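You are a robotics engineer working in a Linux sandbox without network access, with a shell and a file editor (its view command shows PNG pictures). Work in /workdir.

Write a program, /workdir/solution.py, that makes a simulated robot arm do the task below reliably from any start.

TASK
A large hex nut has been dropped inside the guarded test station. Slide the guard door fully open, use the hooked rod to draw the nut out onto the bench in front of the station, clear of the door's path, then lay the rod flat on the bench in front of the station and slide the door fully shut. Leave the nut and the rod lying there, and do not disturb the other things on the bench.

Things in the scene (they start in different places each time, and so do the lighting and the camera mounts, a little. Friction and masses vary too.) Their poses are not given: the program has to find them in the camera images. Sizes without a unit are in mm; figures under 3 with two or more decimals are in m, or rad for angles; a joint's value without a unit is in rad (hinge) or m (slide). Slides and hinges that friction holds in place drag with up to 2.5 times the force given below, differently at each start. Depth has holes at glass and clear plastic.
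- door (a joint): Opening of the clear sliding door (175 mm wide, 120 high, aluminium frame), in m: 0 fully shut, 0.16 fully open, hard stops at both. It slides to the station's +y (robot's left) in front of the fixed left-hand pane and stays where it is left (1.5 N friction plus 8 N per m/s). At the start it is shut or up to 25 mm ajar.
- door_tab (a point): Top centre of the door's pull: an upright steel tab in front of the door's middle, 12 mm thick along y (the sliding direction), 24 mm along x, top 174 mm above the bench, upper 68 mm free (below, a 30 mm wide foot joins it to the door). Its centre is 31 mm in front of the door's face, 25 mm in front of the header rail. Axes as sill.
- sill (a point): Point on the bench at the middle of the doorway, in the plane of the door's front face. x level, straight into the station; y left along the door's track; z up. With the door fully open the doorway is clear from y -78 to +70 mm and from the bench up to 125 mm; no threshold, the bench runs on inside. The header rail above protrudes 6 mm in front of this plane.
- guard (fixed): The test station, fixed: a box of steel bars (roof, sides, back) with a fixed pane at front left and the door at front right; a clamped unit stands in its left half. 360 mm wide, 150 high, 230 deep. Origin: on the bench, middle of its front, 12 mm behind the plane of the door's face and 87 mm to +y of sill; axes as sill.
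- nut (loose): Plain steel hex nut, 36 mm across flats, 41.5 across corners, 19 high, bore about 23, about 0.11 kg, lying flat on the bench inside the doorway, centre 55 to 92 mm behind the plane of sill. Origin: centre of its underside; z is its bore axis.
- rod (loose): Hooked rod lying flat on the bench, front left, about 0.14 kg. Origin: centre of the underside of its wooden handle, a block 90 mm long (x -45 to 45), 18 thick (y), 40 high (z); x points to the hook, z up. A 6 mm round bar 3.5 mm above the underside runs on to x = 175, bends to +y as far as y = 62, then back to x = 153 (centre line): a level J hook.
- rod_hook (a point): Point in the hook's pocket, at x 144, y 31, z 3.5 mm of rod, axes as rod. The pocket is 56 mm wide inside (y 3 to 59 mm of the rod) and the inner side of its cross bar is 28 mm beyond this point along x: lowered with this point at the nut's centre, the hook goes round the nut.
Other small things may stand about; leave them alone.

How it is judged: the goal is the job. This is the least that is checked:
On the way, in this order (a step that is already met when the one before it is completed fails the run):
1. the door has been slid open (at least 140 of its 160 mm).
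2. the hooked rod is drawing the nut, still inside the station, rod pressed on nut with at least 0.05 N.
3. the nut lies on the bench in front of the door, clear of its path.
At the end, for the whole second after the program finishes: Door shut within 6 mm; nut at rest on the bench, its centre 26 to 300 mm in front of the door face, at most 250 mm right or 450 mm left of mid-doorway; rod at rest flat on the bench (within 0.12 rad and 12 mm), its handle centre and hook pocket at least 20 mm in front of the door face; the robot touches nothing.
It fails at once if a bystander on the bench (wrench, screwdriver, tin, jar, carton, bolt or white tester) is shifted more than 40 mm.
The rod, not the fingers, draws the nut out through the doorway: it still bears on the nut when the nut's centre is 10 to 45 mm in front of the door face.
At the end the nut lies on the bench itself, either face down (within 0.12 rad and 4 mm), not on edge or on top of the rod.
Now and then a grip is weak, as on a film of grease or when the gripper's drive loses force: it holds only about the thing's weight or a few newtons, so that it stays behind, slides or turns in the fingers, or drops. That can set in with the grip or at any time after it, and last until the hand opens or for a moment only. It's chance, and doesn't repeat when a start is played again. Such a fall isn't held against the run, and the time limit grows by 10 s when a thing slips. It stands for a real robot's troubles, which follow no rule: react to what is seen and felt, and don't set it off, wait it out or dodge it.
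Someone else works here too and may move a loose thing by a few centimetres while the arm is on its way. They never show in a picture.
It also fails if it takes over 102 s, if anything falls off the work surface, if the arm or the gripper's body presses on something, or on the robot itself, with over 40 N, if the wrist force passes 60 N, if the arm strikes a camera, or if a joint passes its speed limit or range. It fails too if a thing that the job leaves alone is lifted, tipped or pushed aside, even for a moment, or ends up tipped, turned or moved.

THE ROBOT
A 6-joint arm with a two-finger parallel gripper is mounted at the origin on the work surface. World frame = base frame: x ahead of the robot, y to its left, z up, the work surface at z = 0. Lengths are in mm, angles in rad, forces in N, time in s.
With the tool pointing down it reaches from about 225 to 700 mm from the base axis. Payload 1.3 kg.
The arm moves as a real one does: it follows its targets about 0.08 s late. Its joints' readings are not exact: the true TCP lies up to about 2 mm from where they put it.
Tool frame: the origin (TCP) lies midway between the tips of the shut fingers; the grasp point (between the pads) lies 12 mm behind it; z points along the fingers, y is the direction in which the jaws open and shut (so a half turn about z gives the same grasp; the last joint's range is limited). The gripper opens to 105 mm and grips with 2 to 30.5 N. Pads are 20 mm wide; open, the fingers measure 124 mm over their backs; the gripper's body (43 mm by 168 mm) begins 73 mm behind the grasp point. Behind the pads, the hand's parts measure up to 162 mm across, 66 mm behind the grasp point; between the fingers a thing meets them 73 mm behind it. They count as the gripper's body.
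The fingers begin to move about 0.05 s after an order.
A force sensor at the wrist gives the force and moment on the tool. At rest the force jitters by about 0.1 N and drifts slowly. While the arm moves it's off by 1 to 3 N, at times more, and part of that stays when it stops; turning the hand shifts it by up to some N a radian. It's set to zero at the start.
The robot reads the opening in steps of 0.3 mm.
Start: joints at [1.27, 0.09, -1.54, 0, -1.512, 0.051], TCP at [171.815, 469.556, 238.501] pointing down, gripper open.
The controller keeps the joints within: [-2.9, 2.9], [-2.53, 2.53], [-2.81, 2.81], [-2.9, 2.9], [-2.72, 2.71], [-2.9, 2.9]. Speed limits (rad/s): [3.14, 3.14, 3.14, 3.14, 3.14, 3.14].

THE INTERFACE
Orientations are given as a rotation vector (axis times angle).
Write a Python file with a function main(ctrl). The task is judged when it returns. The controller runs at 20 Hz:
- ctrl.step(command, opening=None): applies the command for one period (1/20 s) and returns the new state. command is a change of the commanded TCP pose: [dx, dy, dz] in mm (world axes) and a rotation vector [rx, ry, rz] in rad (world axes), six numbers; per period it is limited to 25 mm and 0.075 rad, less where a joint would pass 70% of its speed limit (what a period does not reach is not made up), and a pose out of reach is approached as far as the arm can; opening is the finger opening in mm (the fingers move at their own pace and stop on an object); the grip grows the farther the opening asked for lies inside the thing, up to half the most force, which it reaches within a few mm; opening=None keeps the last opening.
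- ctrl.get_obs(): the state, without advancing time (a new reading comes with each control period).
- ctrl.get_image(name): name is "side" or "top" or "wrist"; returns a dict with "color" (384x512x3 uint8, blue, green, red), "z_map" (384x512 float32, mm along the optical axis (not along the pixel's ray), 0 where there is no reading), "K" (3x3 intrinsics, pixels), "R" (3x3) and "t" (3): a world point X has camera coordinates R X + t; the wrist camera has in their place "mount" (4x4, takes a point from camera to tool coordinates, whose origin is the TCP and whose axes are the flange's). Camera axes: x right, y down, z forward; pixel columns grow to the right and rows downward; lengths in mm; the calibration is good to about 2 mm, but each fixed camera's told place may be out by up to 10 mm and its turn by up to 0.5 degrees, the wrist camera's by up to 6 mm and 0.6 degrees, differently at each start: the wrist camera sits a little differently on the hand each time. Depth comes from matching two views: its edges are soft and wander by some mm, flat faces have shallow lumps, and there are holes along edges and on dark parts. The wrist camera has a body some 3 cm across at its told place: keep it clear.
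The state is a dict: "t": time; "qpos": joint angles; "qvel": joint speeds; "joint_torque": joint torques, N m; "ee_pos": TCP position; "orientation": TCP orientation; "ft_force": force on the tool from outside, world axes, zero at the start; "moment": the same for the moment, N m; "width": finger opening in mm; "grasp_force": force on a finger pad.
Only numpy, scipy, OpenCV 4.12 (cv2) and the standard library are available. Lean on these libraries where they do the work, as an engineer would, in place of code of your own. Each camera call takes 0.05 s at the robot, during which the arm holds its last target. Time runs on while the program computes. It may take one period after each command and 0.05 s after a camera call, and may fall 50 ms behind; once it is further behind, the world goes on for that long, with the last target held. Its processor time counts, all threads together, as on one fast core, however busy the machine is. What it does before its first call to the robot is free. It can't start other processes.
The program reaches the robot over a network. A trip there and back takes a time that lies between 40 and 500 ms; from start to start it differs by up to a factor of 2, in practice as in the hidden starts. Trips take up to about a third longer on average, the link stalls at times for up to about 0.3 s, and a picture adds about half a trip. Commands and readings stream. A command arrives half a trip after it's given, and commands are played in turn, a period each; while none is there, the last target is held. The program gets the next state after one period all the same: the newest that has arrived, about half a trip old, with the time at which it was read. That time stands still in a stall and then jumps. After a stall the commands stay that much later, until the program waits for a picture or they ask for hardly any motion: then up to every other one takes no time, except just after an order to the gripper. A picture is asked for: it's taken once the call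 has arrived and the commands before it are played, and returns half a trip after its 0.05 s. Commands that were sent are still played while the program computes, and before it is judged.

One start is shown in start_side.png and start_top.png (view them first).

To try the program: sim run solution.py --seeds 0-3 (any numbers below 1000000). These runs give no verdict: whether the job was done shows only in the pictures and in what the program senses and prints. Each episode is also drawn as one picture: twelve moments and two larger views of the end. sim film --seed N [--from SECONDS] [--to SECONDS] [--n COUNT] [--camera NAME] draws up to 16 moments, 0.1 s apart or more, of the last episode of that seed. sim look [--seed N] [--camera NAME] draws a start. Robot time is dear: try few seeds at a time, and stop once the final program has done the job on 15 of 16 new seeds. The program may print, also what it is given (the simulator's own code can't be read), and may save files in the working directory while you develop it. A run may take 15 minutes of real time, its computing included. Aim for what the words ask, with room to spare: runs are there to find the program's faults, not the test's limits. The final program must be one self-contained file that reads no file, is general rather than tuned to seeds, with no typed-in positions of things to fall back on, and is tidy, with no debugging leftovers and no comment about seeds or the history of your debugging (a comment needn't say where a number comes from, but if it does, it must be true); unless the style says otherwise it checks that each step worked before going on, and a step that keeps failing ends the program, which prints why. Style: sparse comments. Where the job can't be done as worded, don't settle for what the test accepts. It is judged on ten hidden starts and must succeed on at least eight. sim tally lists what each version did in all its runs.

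View /workdir/start_side.png

View /workdir/start_top.png

```bash
cd /workdir; ls -la; sim --help; sim run --help; sim look --help; sim film --help; nproc; python3 -c "import sys; print(sys.version)"; pip list 2>/dev/null
```

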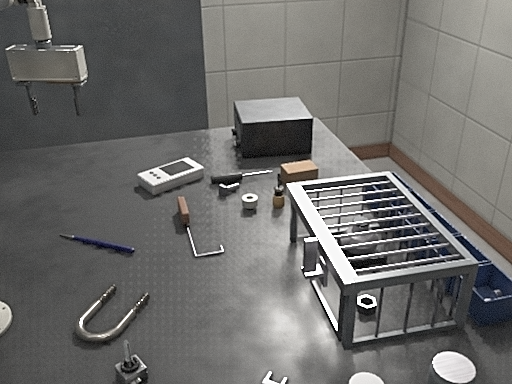

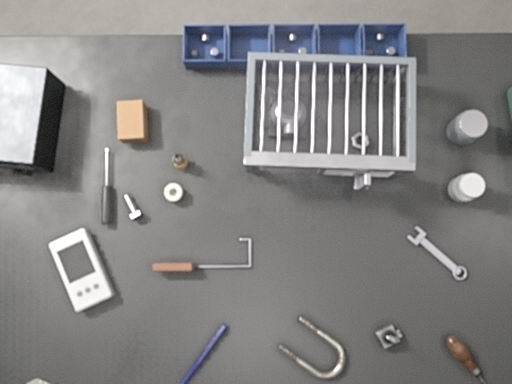

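```text
total 568
drwxr-xr-x  3 agent agent   4096 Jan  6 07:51 .
drwxr-xr-x 23 root  root    4096 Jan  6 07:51 ..
drwxr-xr-x  2 agent agent   4096 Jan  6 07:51 pics
-rw-r--r--  1 agent agent 307493 Jan  1  1970 start_side.png
-rw-r--r--  1 agent agent 258023 Jan  1  1970 start_top.png
usage: sim [-h] {run,look,film,tally} ...

positional arguments:
  {run,look,film,tally}

options:
  -h, --help            show this help message and exit
usage: sim run [-h] [--seeds SEEDS] [--film] program

positional arguments:
  program

options:
  -h, --help     show this help message and exit
  --seeds SEEDS
  --film
usage: sim look [-h] [--seed SEED] [--camera CAMERA]

options:
  -h, --help       show this help message and exit
  --seed SEED
  --camera CAMERA
usage: sim film [-h] [--seed SEED] [--from START] [--to STOP] [--n N]
                [--camera CAMERA]

options:
  -h, --help       show this help message and exit
  --seed SEED
  --from START
  --to STOP
  --n N
  --camera CAMERA
4
3.13.15 (main, Aug  5 2026, 12:25:43) [GCC 15.3.0]
```

```bash
cd /workdir; for s in 1 2 3 4 5 6; do sim look --seed $s --camera top; done; sim look --seed 1 --camera wrist; sim look --seed 1; ls pics; python3 -c "import cv2, scipy, numpy; print(cv2.__version__, scipy.__version__, numpy.__version__)"; python3 -c "import matplotlib"; sim tally
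```

```text
picture: /workdir/pics/look_1.png
picture: /workdir/pics/look_2.png
picture: /workdir/pics/look_3.png
picture: /workdir/pics/look_4.png
picture: /workdir/pics/look_5.png
picture: /workdir/pics/look_6.png
picture: /workdir/pics/look_7.png
picture: /workdir/pics/look_8.png
look_1.png
look_2.png
look_3.png
look_4.png
look_5.png
look_6.png
look_7.png
look_8.png
4.12.0 1.16.1 2.3.5
no runs yet
Traceback (most recent call last):
  File "<string>", line 1, in <module>
    import matplotlib
ModuleNotFoundError: No module named 'matplotlib'
```

```bash
cd /workdir; python3 -c "
import cv2,numpy as np
I=[cv2.imread(f'pics/look_{i}.png') for i in range(1,9)]
print([i.shape for i in I])
I=[cv2.resize(i,(512,384)) for i in I]+[np.zeros((384,512,3),np.uint8)]
cv2.imwrite('m.png',np.vstack([np.hstack(I[k:k+3]) for k in (0,3,6)]))"
```

View /workdir/m.png

```text
[(384, 512, 3), (384, 512, 3), (384, 512, 3), (384, 512, 3), (384, 512, 3), (384, 512, 3), (384, 512, 3), (384, 512, 3)]
```

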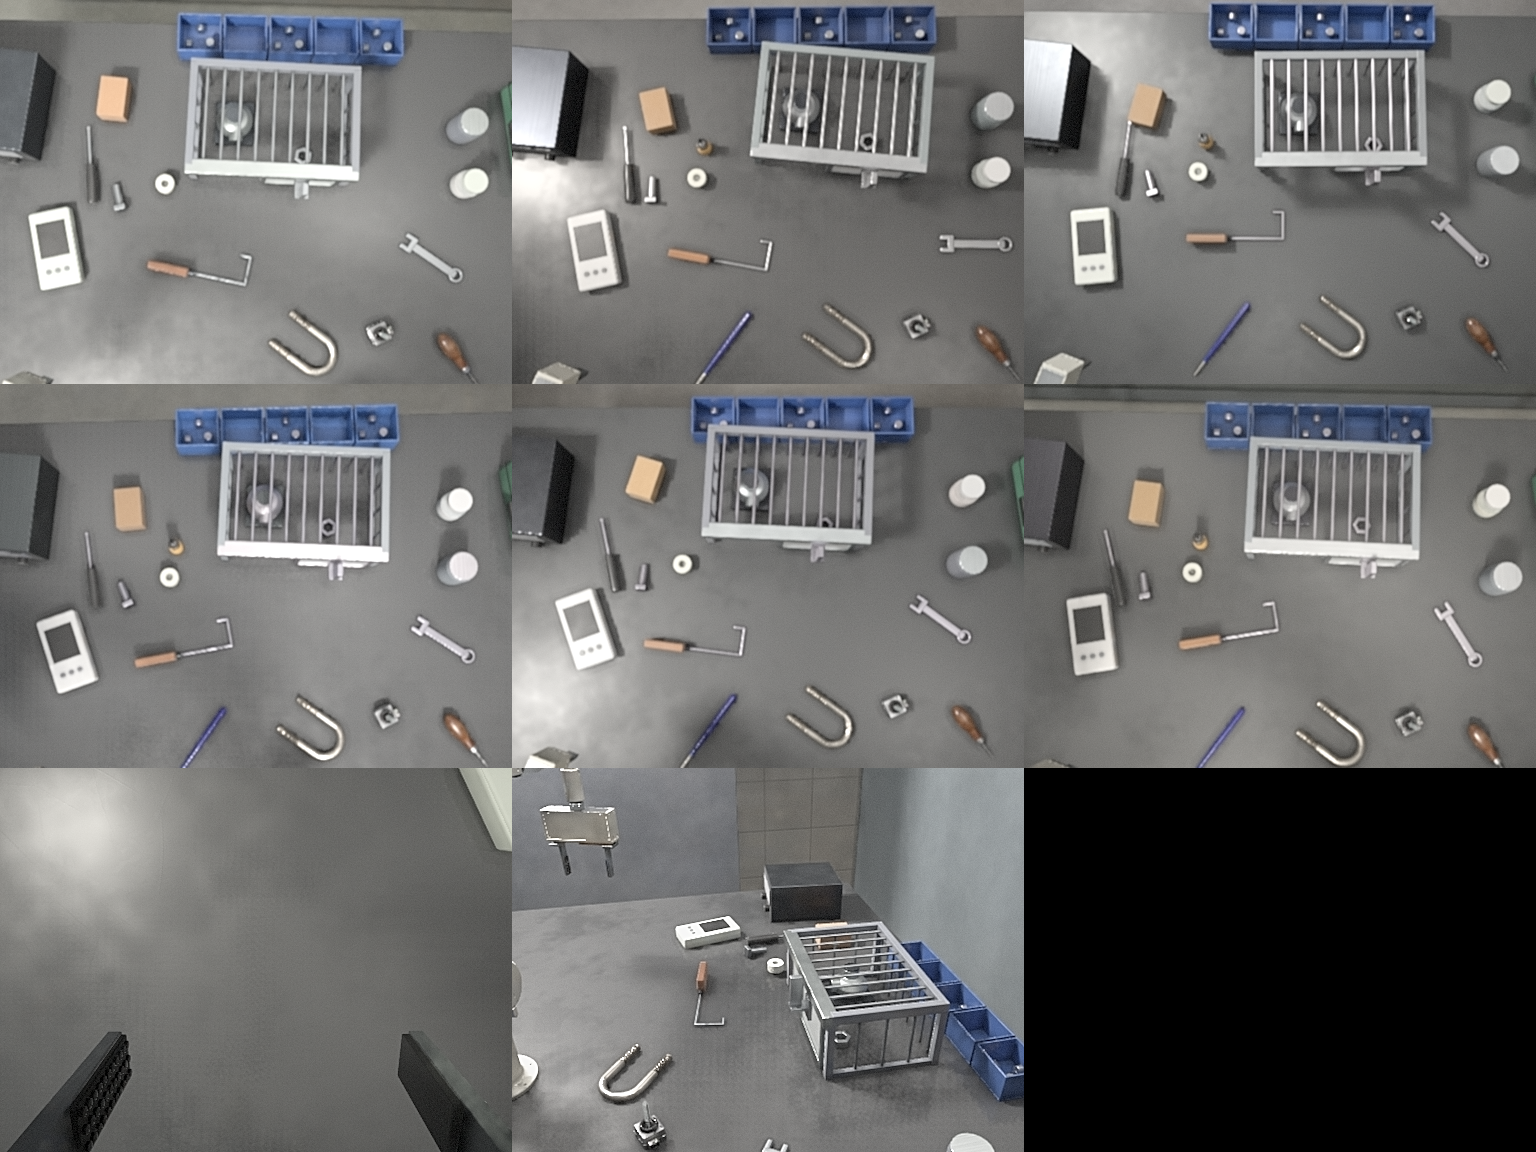

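```bash
cd /workdir; mkdir -p d; cat > cap.py <<'E'
import numpy as np, pickle, time, os
def main(ctrl):
    o=ctrl.get_obs(); print(o)
    D={'obs':o}
    for n in ('top','side','wrist'):
        D[n]=ctrl.get_image(n); print(n, ctrl.get_obs()['t'], {k:v for k,v in D[n].items() if k not in('color','z_map')})
    k=len(os.listdir('d'))
    pickle.dump(D,open(f'd/c{k}.pkl','wb'))
E
sim run cap.py --seeds 1-2; ls d
```

```text
seed 1: ran (1.97 s)
  peaks (forces smoothed over 0.04 s; joint_speed as a share of its limit): {'wrist_N': 0.02, 'joint_speed': 0.0}
  printed:
    {'t': 0.0, 'qpos': array([ 1.27050146e+00,  9.09481829e-02, -1.54188177e+00,  1.11268794e-04,
           -1.51149642e+00,  5.05041130e-02]), 'qvel': array([-0.00048312,  0.00028537, -0.00115312, -0.00010027,  0.00257868,
            0.0009201 ]), 'joint_torque': array([ 3.79129966e-03, -9.21464669e+00,  8.24541336e+00, -3.36900413e-01,
           -4.32031866e-04,  3.36351525e-03]), 'ee_pos': array([171.58496097, 468.92197497, 237.19922899]), 'orientation': array([ 2.57370424,  1.79879245, -0.00349625]), 'ft_force': array([0., 0., 0.]), 'moment': array([0.0081857 , 0.00545682, 0.00308446]), 'grasp_force': 0.0, 'width': 105.049}
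    top 0.1667 {'K': array([[544.41978188,   0.        , 255.54554012],
           [  0.        , 544.41978188, 191.1372718 ],
           [  0.        ,   0.        ,   1.        ]]), 'R': array([[ 0.01440887, -0.99962688,  0.02320533],
           [-0.99224333, -0.01716056, -0.1231206 ],
           [ 0.12347287, -0.02125131, -0.99212037]]), 't': array([  77.42670858,  589.72626061, 1188.61784551])}
    side 0.3667 {'K': array([[529.61957723,   0.        , 261.04799481],
           [  0.        , 529.61957723, 196.10875824],
           [  0.        ,   0.        ,   1.        ]]), 'R': array([[ 0.97670324, -0.21445268, -0.00779911],
           [-0.11496545, -0.49221908, -0.86284606],
           [ 0.18120078,  0.84364117, -0.50540662]]), 't': array([-532.04176543,  223.34103493, 1032.42021892])}
    wrist 0.6083 {'K': array([[411.56296119,   0.        , 262.20745696],
           [  0.        , 411.56296119, 195.43525576],
           [  0.        ,   0.        ,   1.        ]]), 'mount': array([[ 1.76134658e-03, -9.53890984e-01, -3.00148111e-01,
             7.99840367e+01],
           [ 9.99998447e-01,  1.69655802e-03,  4.76472925e-04,
            -4.92278897e+00],
           [ 5.47154554e-05, -3.00148484e-01,  9.53892491e-01,
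            -1.42608041e+02],
           [ 0.00000000e+00,  0.00000000e+00,  0.00000000e+00,
             1.00000000e+00]])}
seed 2: ran (2.15 s)
  peaks (forces smoothed over 0.04 s; joint_speed as a share of its limit): {'wrist_N': 0.02, 'joint_speed': 0.0}
  printed:
    {'t': 0.0, 'qpos': array([ 1.27051271e+00,  9.09484687e-02, -1.54187640e+00,  1.18803267e-04,
           -1.51150550e+00,  5.05108134e-02]), 'qvel': array([-0.00067312, -0.0006659 ,  0.00111685,  0.00051286,  0.00184041,
           -0.00152966]), 'joint_torque': array([ 3.02761496e-03, -9.21780326e+00,  8.24350107e+00, -3.37503604e-01,
           -4.06422026e-03, -2.55071641e-03]), 'ee_pos': array([171.57737635, 468.92366502, 237.20134719]), 'orientation': array([ 2.5737034 ,  1.79879968, -0.00350844]), 'ft_force': array([0., 0., 0.]), 'moment': array([-0.00012566,  0.0011892 ,  0.00089677]), 'grasp_force': 0.0, 'width': 105.049}
    top 0.25 {'K': array([[544.41978188,   0.        , 255.54554012],
           [  0.        , 544.41978188, 191.1372718 ],
           [  0.        ,   0.        ,   1.        ]]), 'R': array([[ 0.00174727, -0.99949352, -0.03177509],
           [-0.99293769,  0.00203525, -0.11861958],
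           [ 0.11862418,  0.03175795, -0.99243123]]), 't': array([ 121.3004069 ,  584.29477477, 1191.63390331])}
    side 0.5167 {'K': array([[529.61957723,   0.        , 261.04799481],
           [  0.        , 529.61957723, 196.10875824],
           [  0.        ,   0.        ,   1.        ]]), 'R': array([[ 0.9743346 , -0.22372769,  0.0248596 ],
           [-0.08992948, -0.48810666, -0.86813857],
           [ 0.20636078,  0.84362184, -0.49569892]]), 't': array([-546.1991455 ,  234.67459726, 1012.45527061])}
    wrist 0.775 {'K': array([[411.56296119,   0.        , 262.20745696],
           [  0.        , 411.56296119, 195.43525576],
           [  0.        ,   0.        ,   1.        ]]), 'mount': array([[ 1.76134658e-03, -9.53890984e-01, -3.00148111e-01,
             7.99776119e+01],
           [ 9.99998447e-01,  1.69655802e-03,  4.76472925e-04,
            -4.94043890e+00],
           [ 5.47154554e-05, -3.00148484e-01,  9.53892491e-01,
            -1.42607686e+02],
           [ 0.00000000e+00,  0.00000000e+00,  0.00000000e+00,
             1.00000000e+00]])}
2 run
c0.pkl
c1.pkl
```

```bash
cd /workdir; cat > viz.py <<'E'
import numpy as np, cv2, pickle
def cloud(im,R=None,t=None):
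    R=im['R'] if R is None else R; t=im['t'] if t is None else t
    z=im['z_map'];K=im['K']
    v,u=np.mgrid[:384,:512]
    P=np.stack([(u-K[0,2])/K[0,0]*z,(v-K[1,2])/K[1,1]*z,z],-1)
    W=(P-t)@R; W[z==0]=np.nan
    return W
def hm(W,lo=-10,hi=190):
    h=np.clip((np.nan_to_num(W[...,2],nan=lo)-lo)/(hi-lo)*255,0,255).astype(np.uint8)
    c=cv2.applyColorMap(h,cv2.COLORMAP_TURBO); c[np.isnan(W[...,2])]=0
    return c
E
python3 -c "
from viz import *
D=pickle.load(open('d/c0.pkl','rb'))
rows=[]
for n in ('top','side'):
    W=cloud(D[n]); rows.append(np.hstack([D[n]['color'],hm(W),hm(W,-10,45)]))
    print(-D[n]['R'].T@D[n]['t'])
W=cloud(D['top'])
for p in [(190,60),(360,67),(357,180),(186,174),(302,190),(303,156),(168,268),(245,270),(300,330),(380,333),(165,184),(430,255),(250,220)]: print(p,W[p[1],p[0]].round())
cv2.imwrite('m.png',np.vstack(rows))"
```

View /workdir/m.png

```text
[ 437.27425963  112.7775348  1250.06271436]
[ 358.24807189 -875.15726708  710.35149282]
(190, 60) [888. 242.  45.]
(360, 67) [nan nan nan]
(357, 180) [ 606. -127.  112.]
(186, 174) [618. 239.  81.]
(302, 190) [579.  -6. 146.]
(303, 156) [678. -24.  -3.]
(168, 268) [415. 277.  36.]
(245, 270) [412. 107.  -6.]
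(300, 330) [279. -20. -12.]
(380, 333) [ 279. -192.   28.]
(165, 184) [604. 293.  16.]
(430, 255) [ 452. -318.   -3.]
(250, 220) [527.  98. -12.]
```

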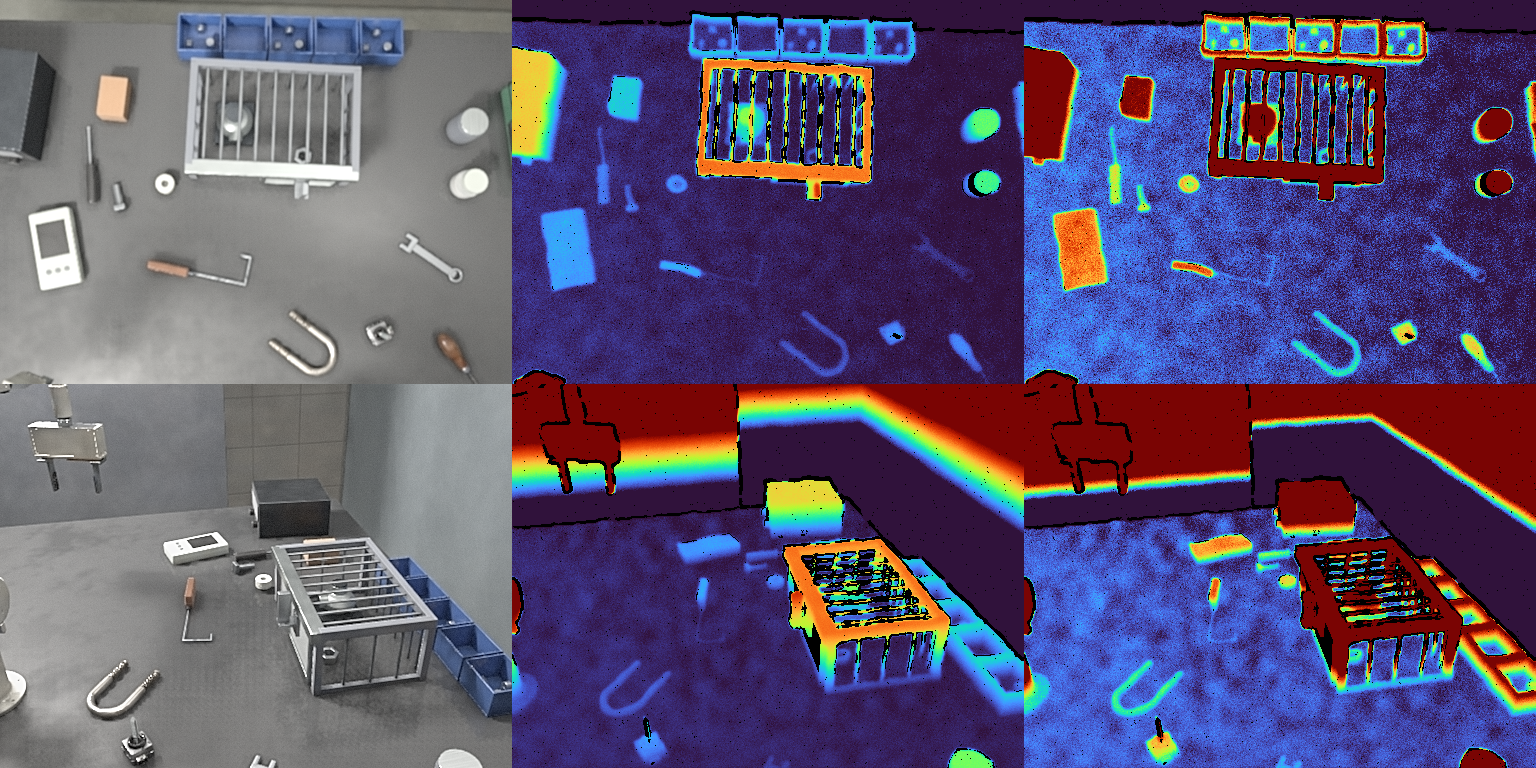

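```bash
cd /workdir; cat > ex1.py <<'E'
import numpy as np, pickle
from scipy.spatial.transform import Rotation as Rot
def ori(yaw,tilt=0):
    return Rot.from_euler('z',yaw)*Rot.from_euler('y',-tilt)*Rot.from_euler('x',np.pi)
def main(ctrl):
    log=[];pics=[]
    o=ctrl.get_obs(); S={'p':o['ee_pos'].copy(),'R':Rot.from_rotvec(o['orientation'])}
    def step(c,op=None):
        o=ctrl.step(c,op); log.append(o); return o
    def move(p,R,op=None):
        d=np.array(p)-S['p']; r=(R*S['R'].inv()).as_rotvec()
        n=int(max(np.linalg.norm(d)/12,np.linalg.norm(r)/.05,4)*1.57)
        s=np.diff((1-np.cos(np.linspace(0,np.pi,n+1)))/2)
        for k in s: step(np.r_[d*k,r*k],op)
        S['p']=np.array(p,float);S['R']=R
        for k in range(8): o=step(np.zeros(6))
    def pic():
        im=ctrl.get_image('wrist'); o=ctrl.get_obs(); im['obs']=o; pics.append(im)
        print(o['t'],(o['ee_pos']-S['p']).round(2),(Rot.from_rotvec(o['orientation'])*S['R'].inv()).as_rotvec().round(4),o['qpos'].round(2),o['ft_force'].round(2),o['moment'].round(3))
    pic()
    move([540,-5,250],ori(0)); pic()
    move([560,-5,215],ori(0),50); pic()
    move([480,-5,220],ori(0,.5)); pic()
    move([415,260,140],ori(-1.7,.6)); pic()
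    move([415,290,80],ori(-1.7,.6)); pic()
    pickle.dump((log,pics),open('d/e1.pkl','wb'))
E
sim run ex1.py --seeds 1; python3 -c "
from viz import *
from scipy.spatial.transform import Rotation as Rot
log,pics=pickle.load(open('d/e1.pkl','rb'))
rows=[]
for im in pics:
    o=im['obs'];T=np.eye(4);T[:3,:3]=Rot.from_rotvec(o['orientation']).as_matrix();T[:3,3]=o['ee_pos'];T=np.linalg.inv(T@im['mount'])
    W=cloud(im,T[:3,:3],T[:3,3]); rows.append(np.hstack([im['color'],hm(W,-10,190 if len(rows)<4 else 50)]))
cv2.imwrite('m.png',np.vstack([np.hstack(rows[k:k+2]) for k in (0,2,4)]))"
```

View /workdir/m.png

```text
seed 1: ran (12.75 s)
  peaks (forces smoothed over 0.04 s; joint_speed as a share of its limit): {'wrist_N': 1.15, 'joint_speed': 0.53}
  printed:
    0.1667 [-0. -0. -0.] [-0.  0. -0.] [ 1.27  0.09 -1.54  0.   -1.51  0.05] [-0.02  0.2  -0.04] [ 0.002 -0.005 -0.001]
    4.7333 [0.21 0.59 1.21] [-0.0003 -0.0025  0.    ] [ 0.04  0.21 -1.38 -0.   -1.55  0.04] [-2.5  -0.05 -0.11] [-0.     0.014 -0.005]
    5.6667 [ 0.34  0.68 -0.11] [ 0.     -0.0002 -0.0002] [ 0.04  0.28 -1.38  0.   -1.49  0.04] [-2.65 -0.1   0.18] [-0.006  0.021 -0.023]
    7.05 [0.61 0.51 2.87] [ 0.0003 -0.0057 -0.0002] [ 0.06 -0.39 -2.08 -0.04 -0.94  0.07] [-2.68 -0.15 -0.96] [ 0.003  0.245 -0.009]
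    10.3333 [0.17 0.63 1.28] [-0.0028  0.0002  0.0002] [ 0.81  0.49 -1.4  -0.35 -1.74  2.53] [-2.74  3.71 -1.14] [ 0.277 -0.053 -0.062]
    11.3833 [-0.02  0.62  0.21] [-0.0044  0.0018  0.0003] [ 0.84  0.62 -1.36 -0.33 -1.67  2.59] [-2.55  3.77 -0.91] [ 0.282 -0.055 -0.07 ]
seed 1 drawn, picture: /workdir/pics/film_3_1.png
1 run
```

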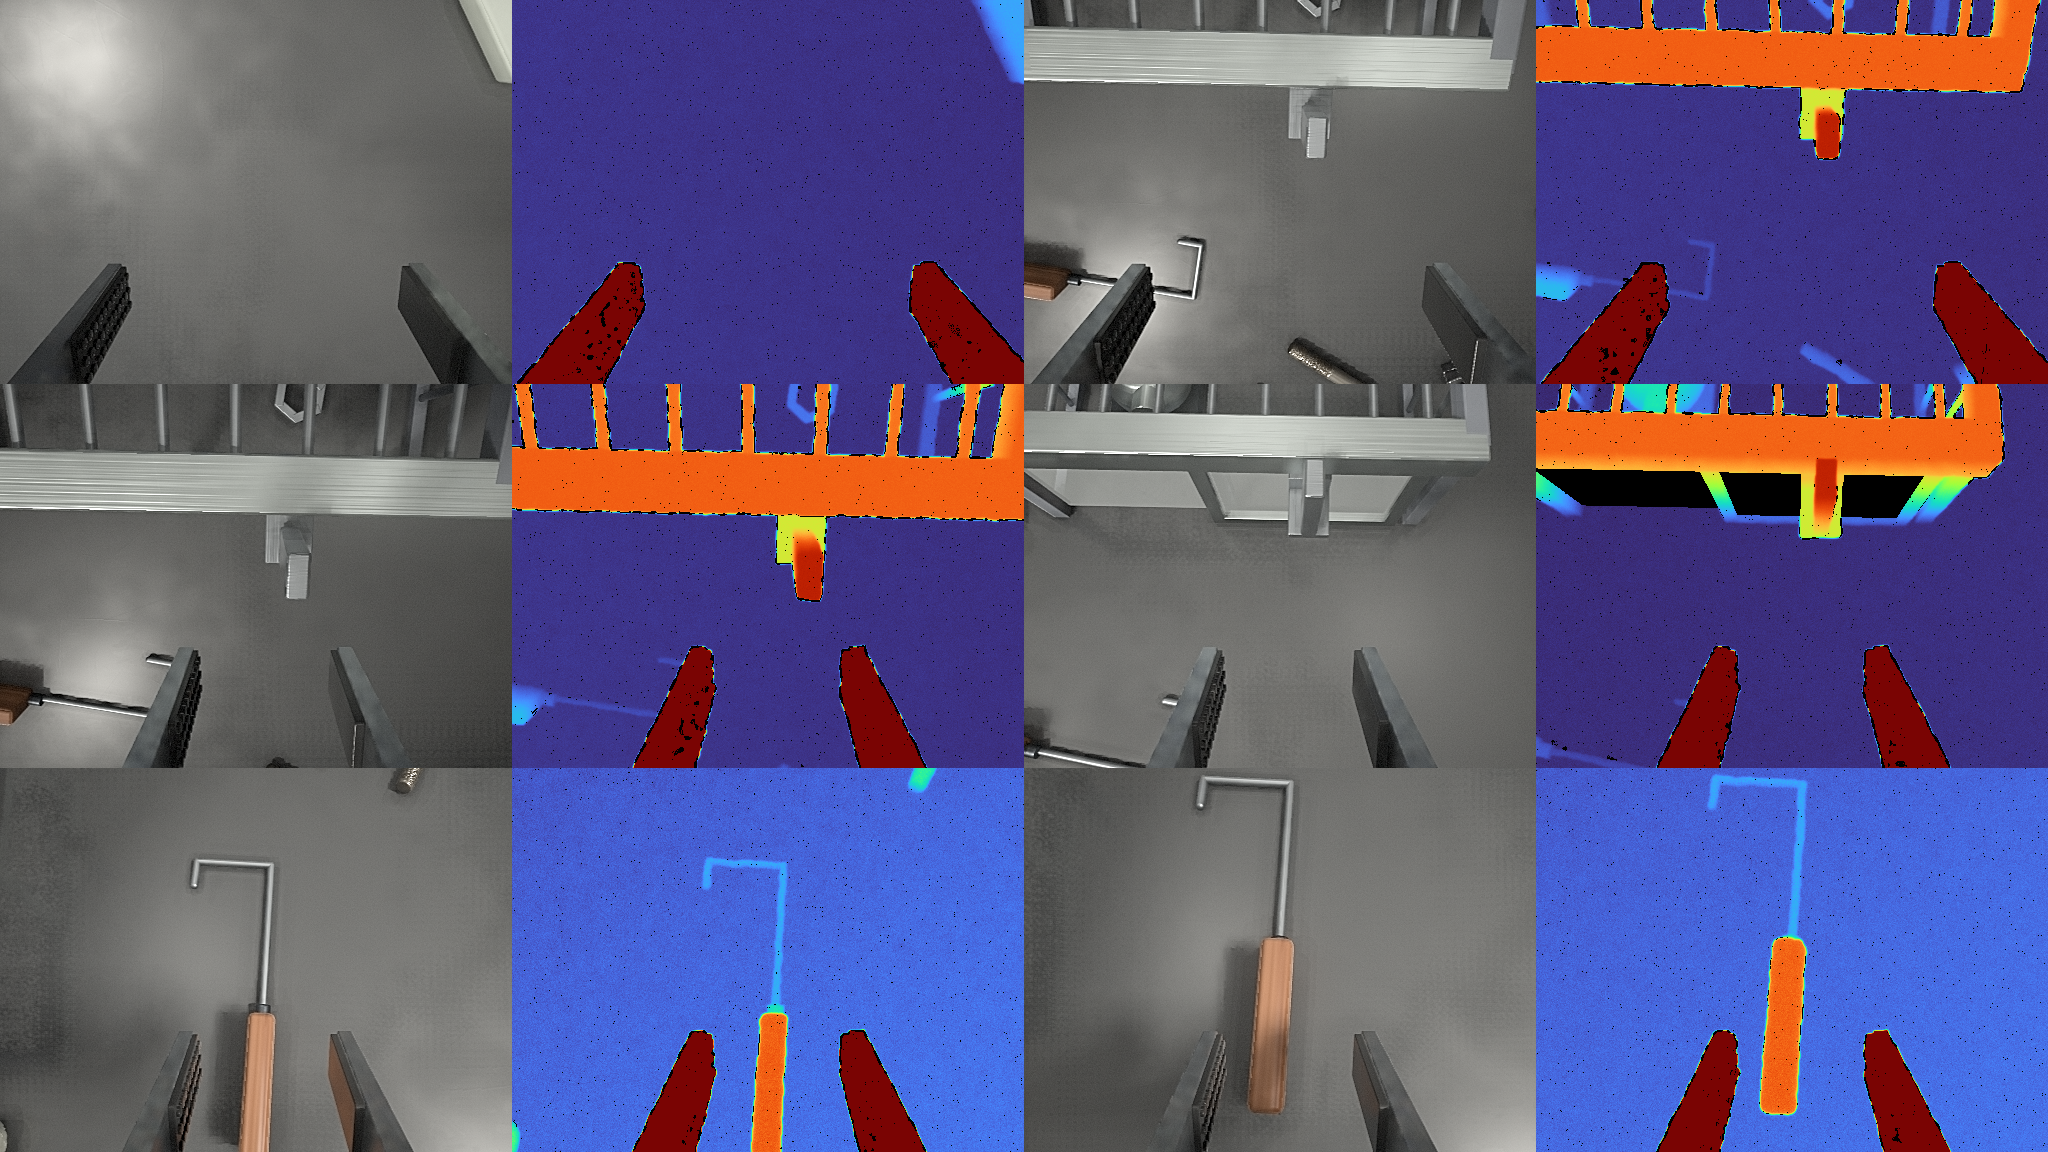

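```bash
cd /workdir; cat > kin.py <<'E'
import numpy as np,pickle
from scipy.spatial.transform import Rotation as Rot
from scipy.optimize import least_squares
log,pics=pickle.load(open('d/e1.pkl','rb'))
Q=np.array([o['qpos'] for o in log]);P=np.array([o['ee_pos'] for o in log]);RR=Rot.from_rotvec([o['orientation'] for o in log])
import itertools
best=[]
for sg in itertools.product([1,-1],repeat=5):
    R=Rot.from_euler('z',Q[:,0])
    Rs=[R]
    for a,s,k in zip('yyzyz',sg,range(1,6)):
        R=R*Rot.from_euler(a,s*Q[:,k]);Rs.append(R)
    E=R.inv()*RR; e=(E*E.mean().inv()).magnitude().max()
    best.append((e,sg,E.mean().as_rotvec(),Rs))
best.sort(key=lambda b:b[0]);print([b[:3] for b in best[:3]])
Rs=best[0][3]
A=np.concatenate([np.tile(np.eye(3),(len(Q),1,1))]+[r.as_matrix() for r in Rs],2).reshape(-1,21)
x=np.linalg.lstsq(A,P.ravel(),rcond=1e-6)[0];print(x.reshape(-1,3).round(1),abs(A@x-P.ravel()).max())
E
python3 kin.py
```

View /workdir/pics/film_3_1.png

```text
[(np.float64(1.5070283936832e-15), (1, -1, 1, -1, 1), array([6.07354054e-18, 6.97573700e-16, 3.14159265e+00])), (np.float64(0.4824081123948805), (1, 1, -1, 1, 1), array([-1.82374909e-01,  3.79760365e-04,  3.09797499e+00])), (np.float64(0.7251934562382069), (-1, 1, 1, 1, 1), array([-0.76134209, -0.01028638,  3.04792664]))]
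[[  0.   -0.  111.7]
 [  0.    3.3 111.7]
 [  0.    3.3 328.7]
 [ -0.    3.3 235.3]
 [  0.  -17.6 235.3]
 [  0.  -17.6 142.2]
 [  0.   -0.  142.2]] 6.963318810448982e-13
```

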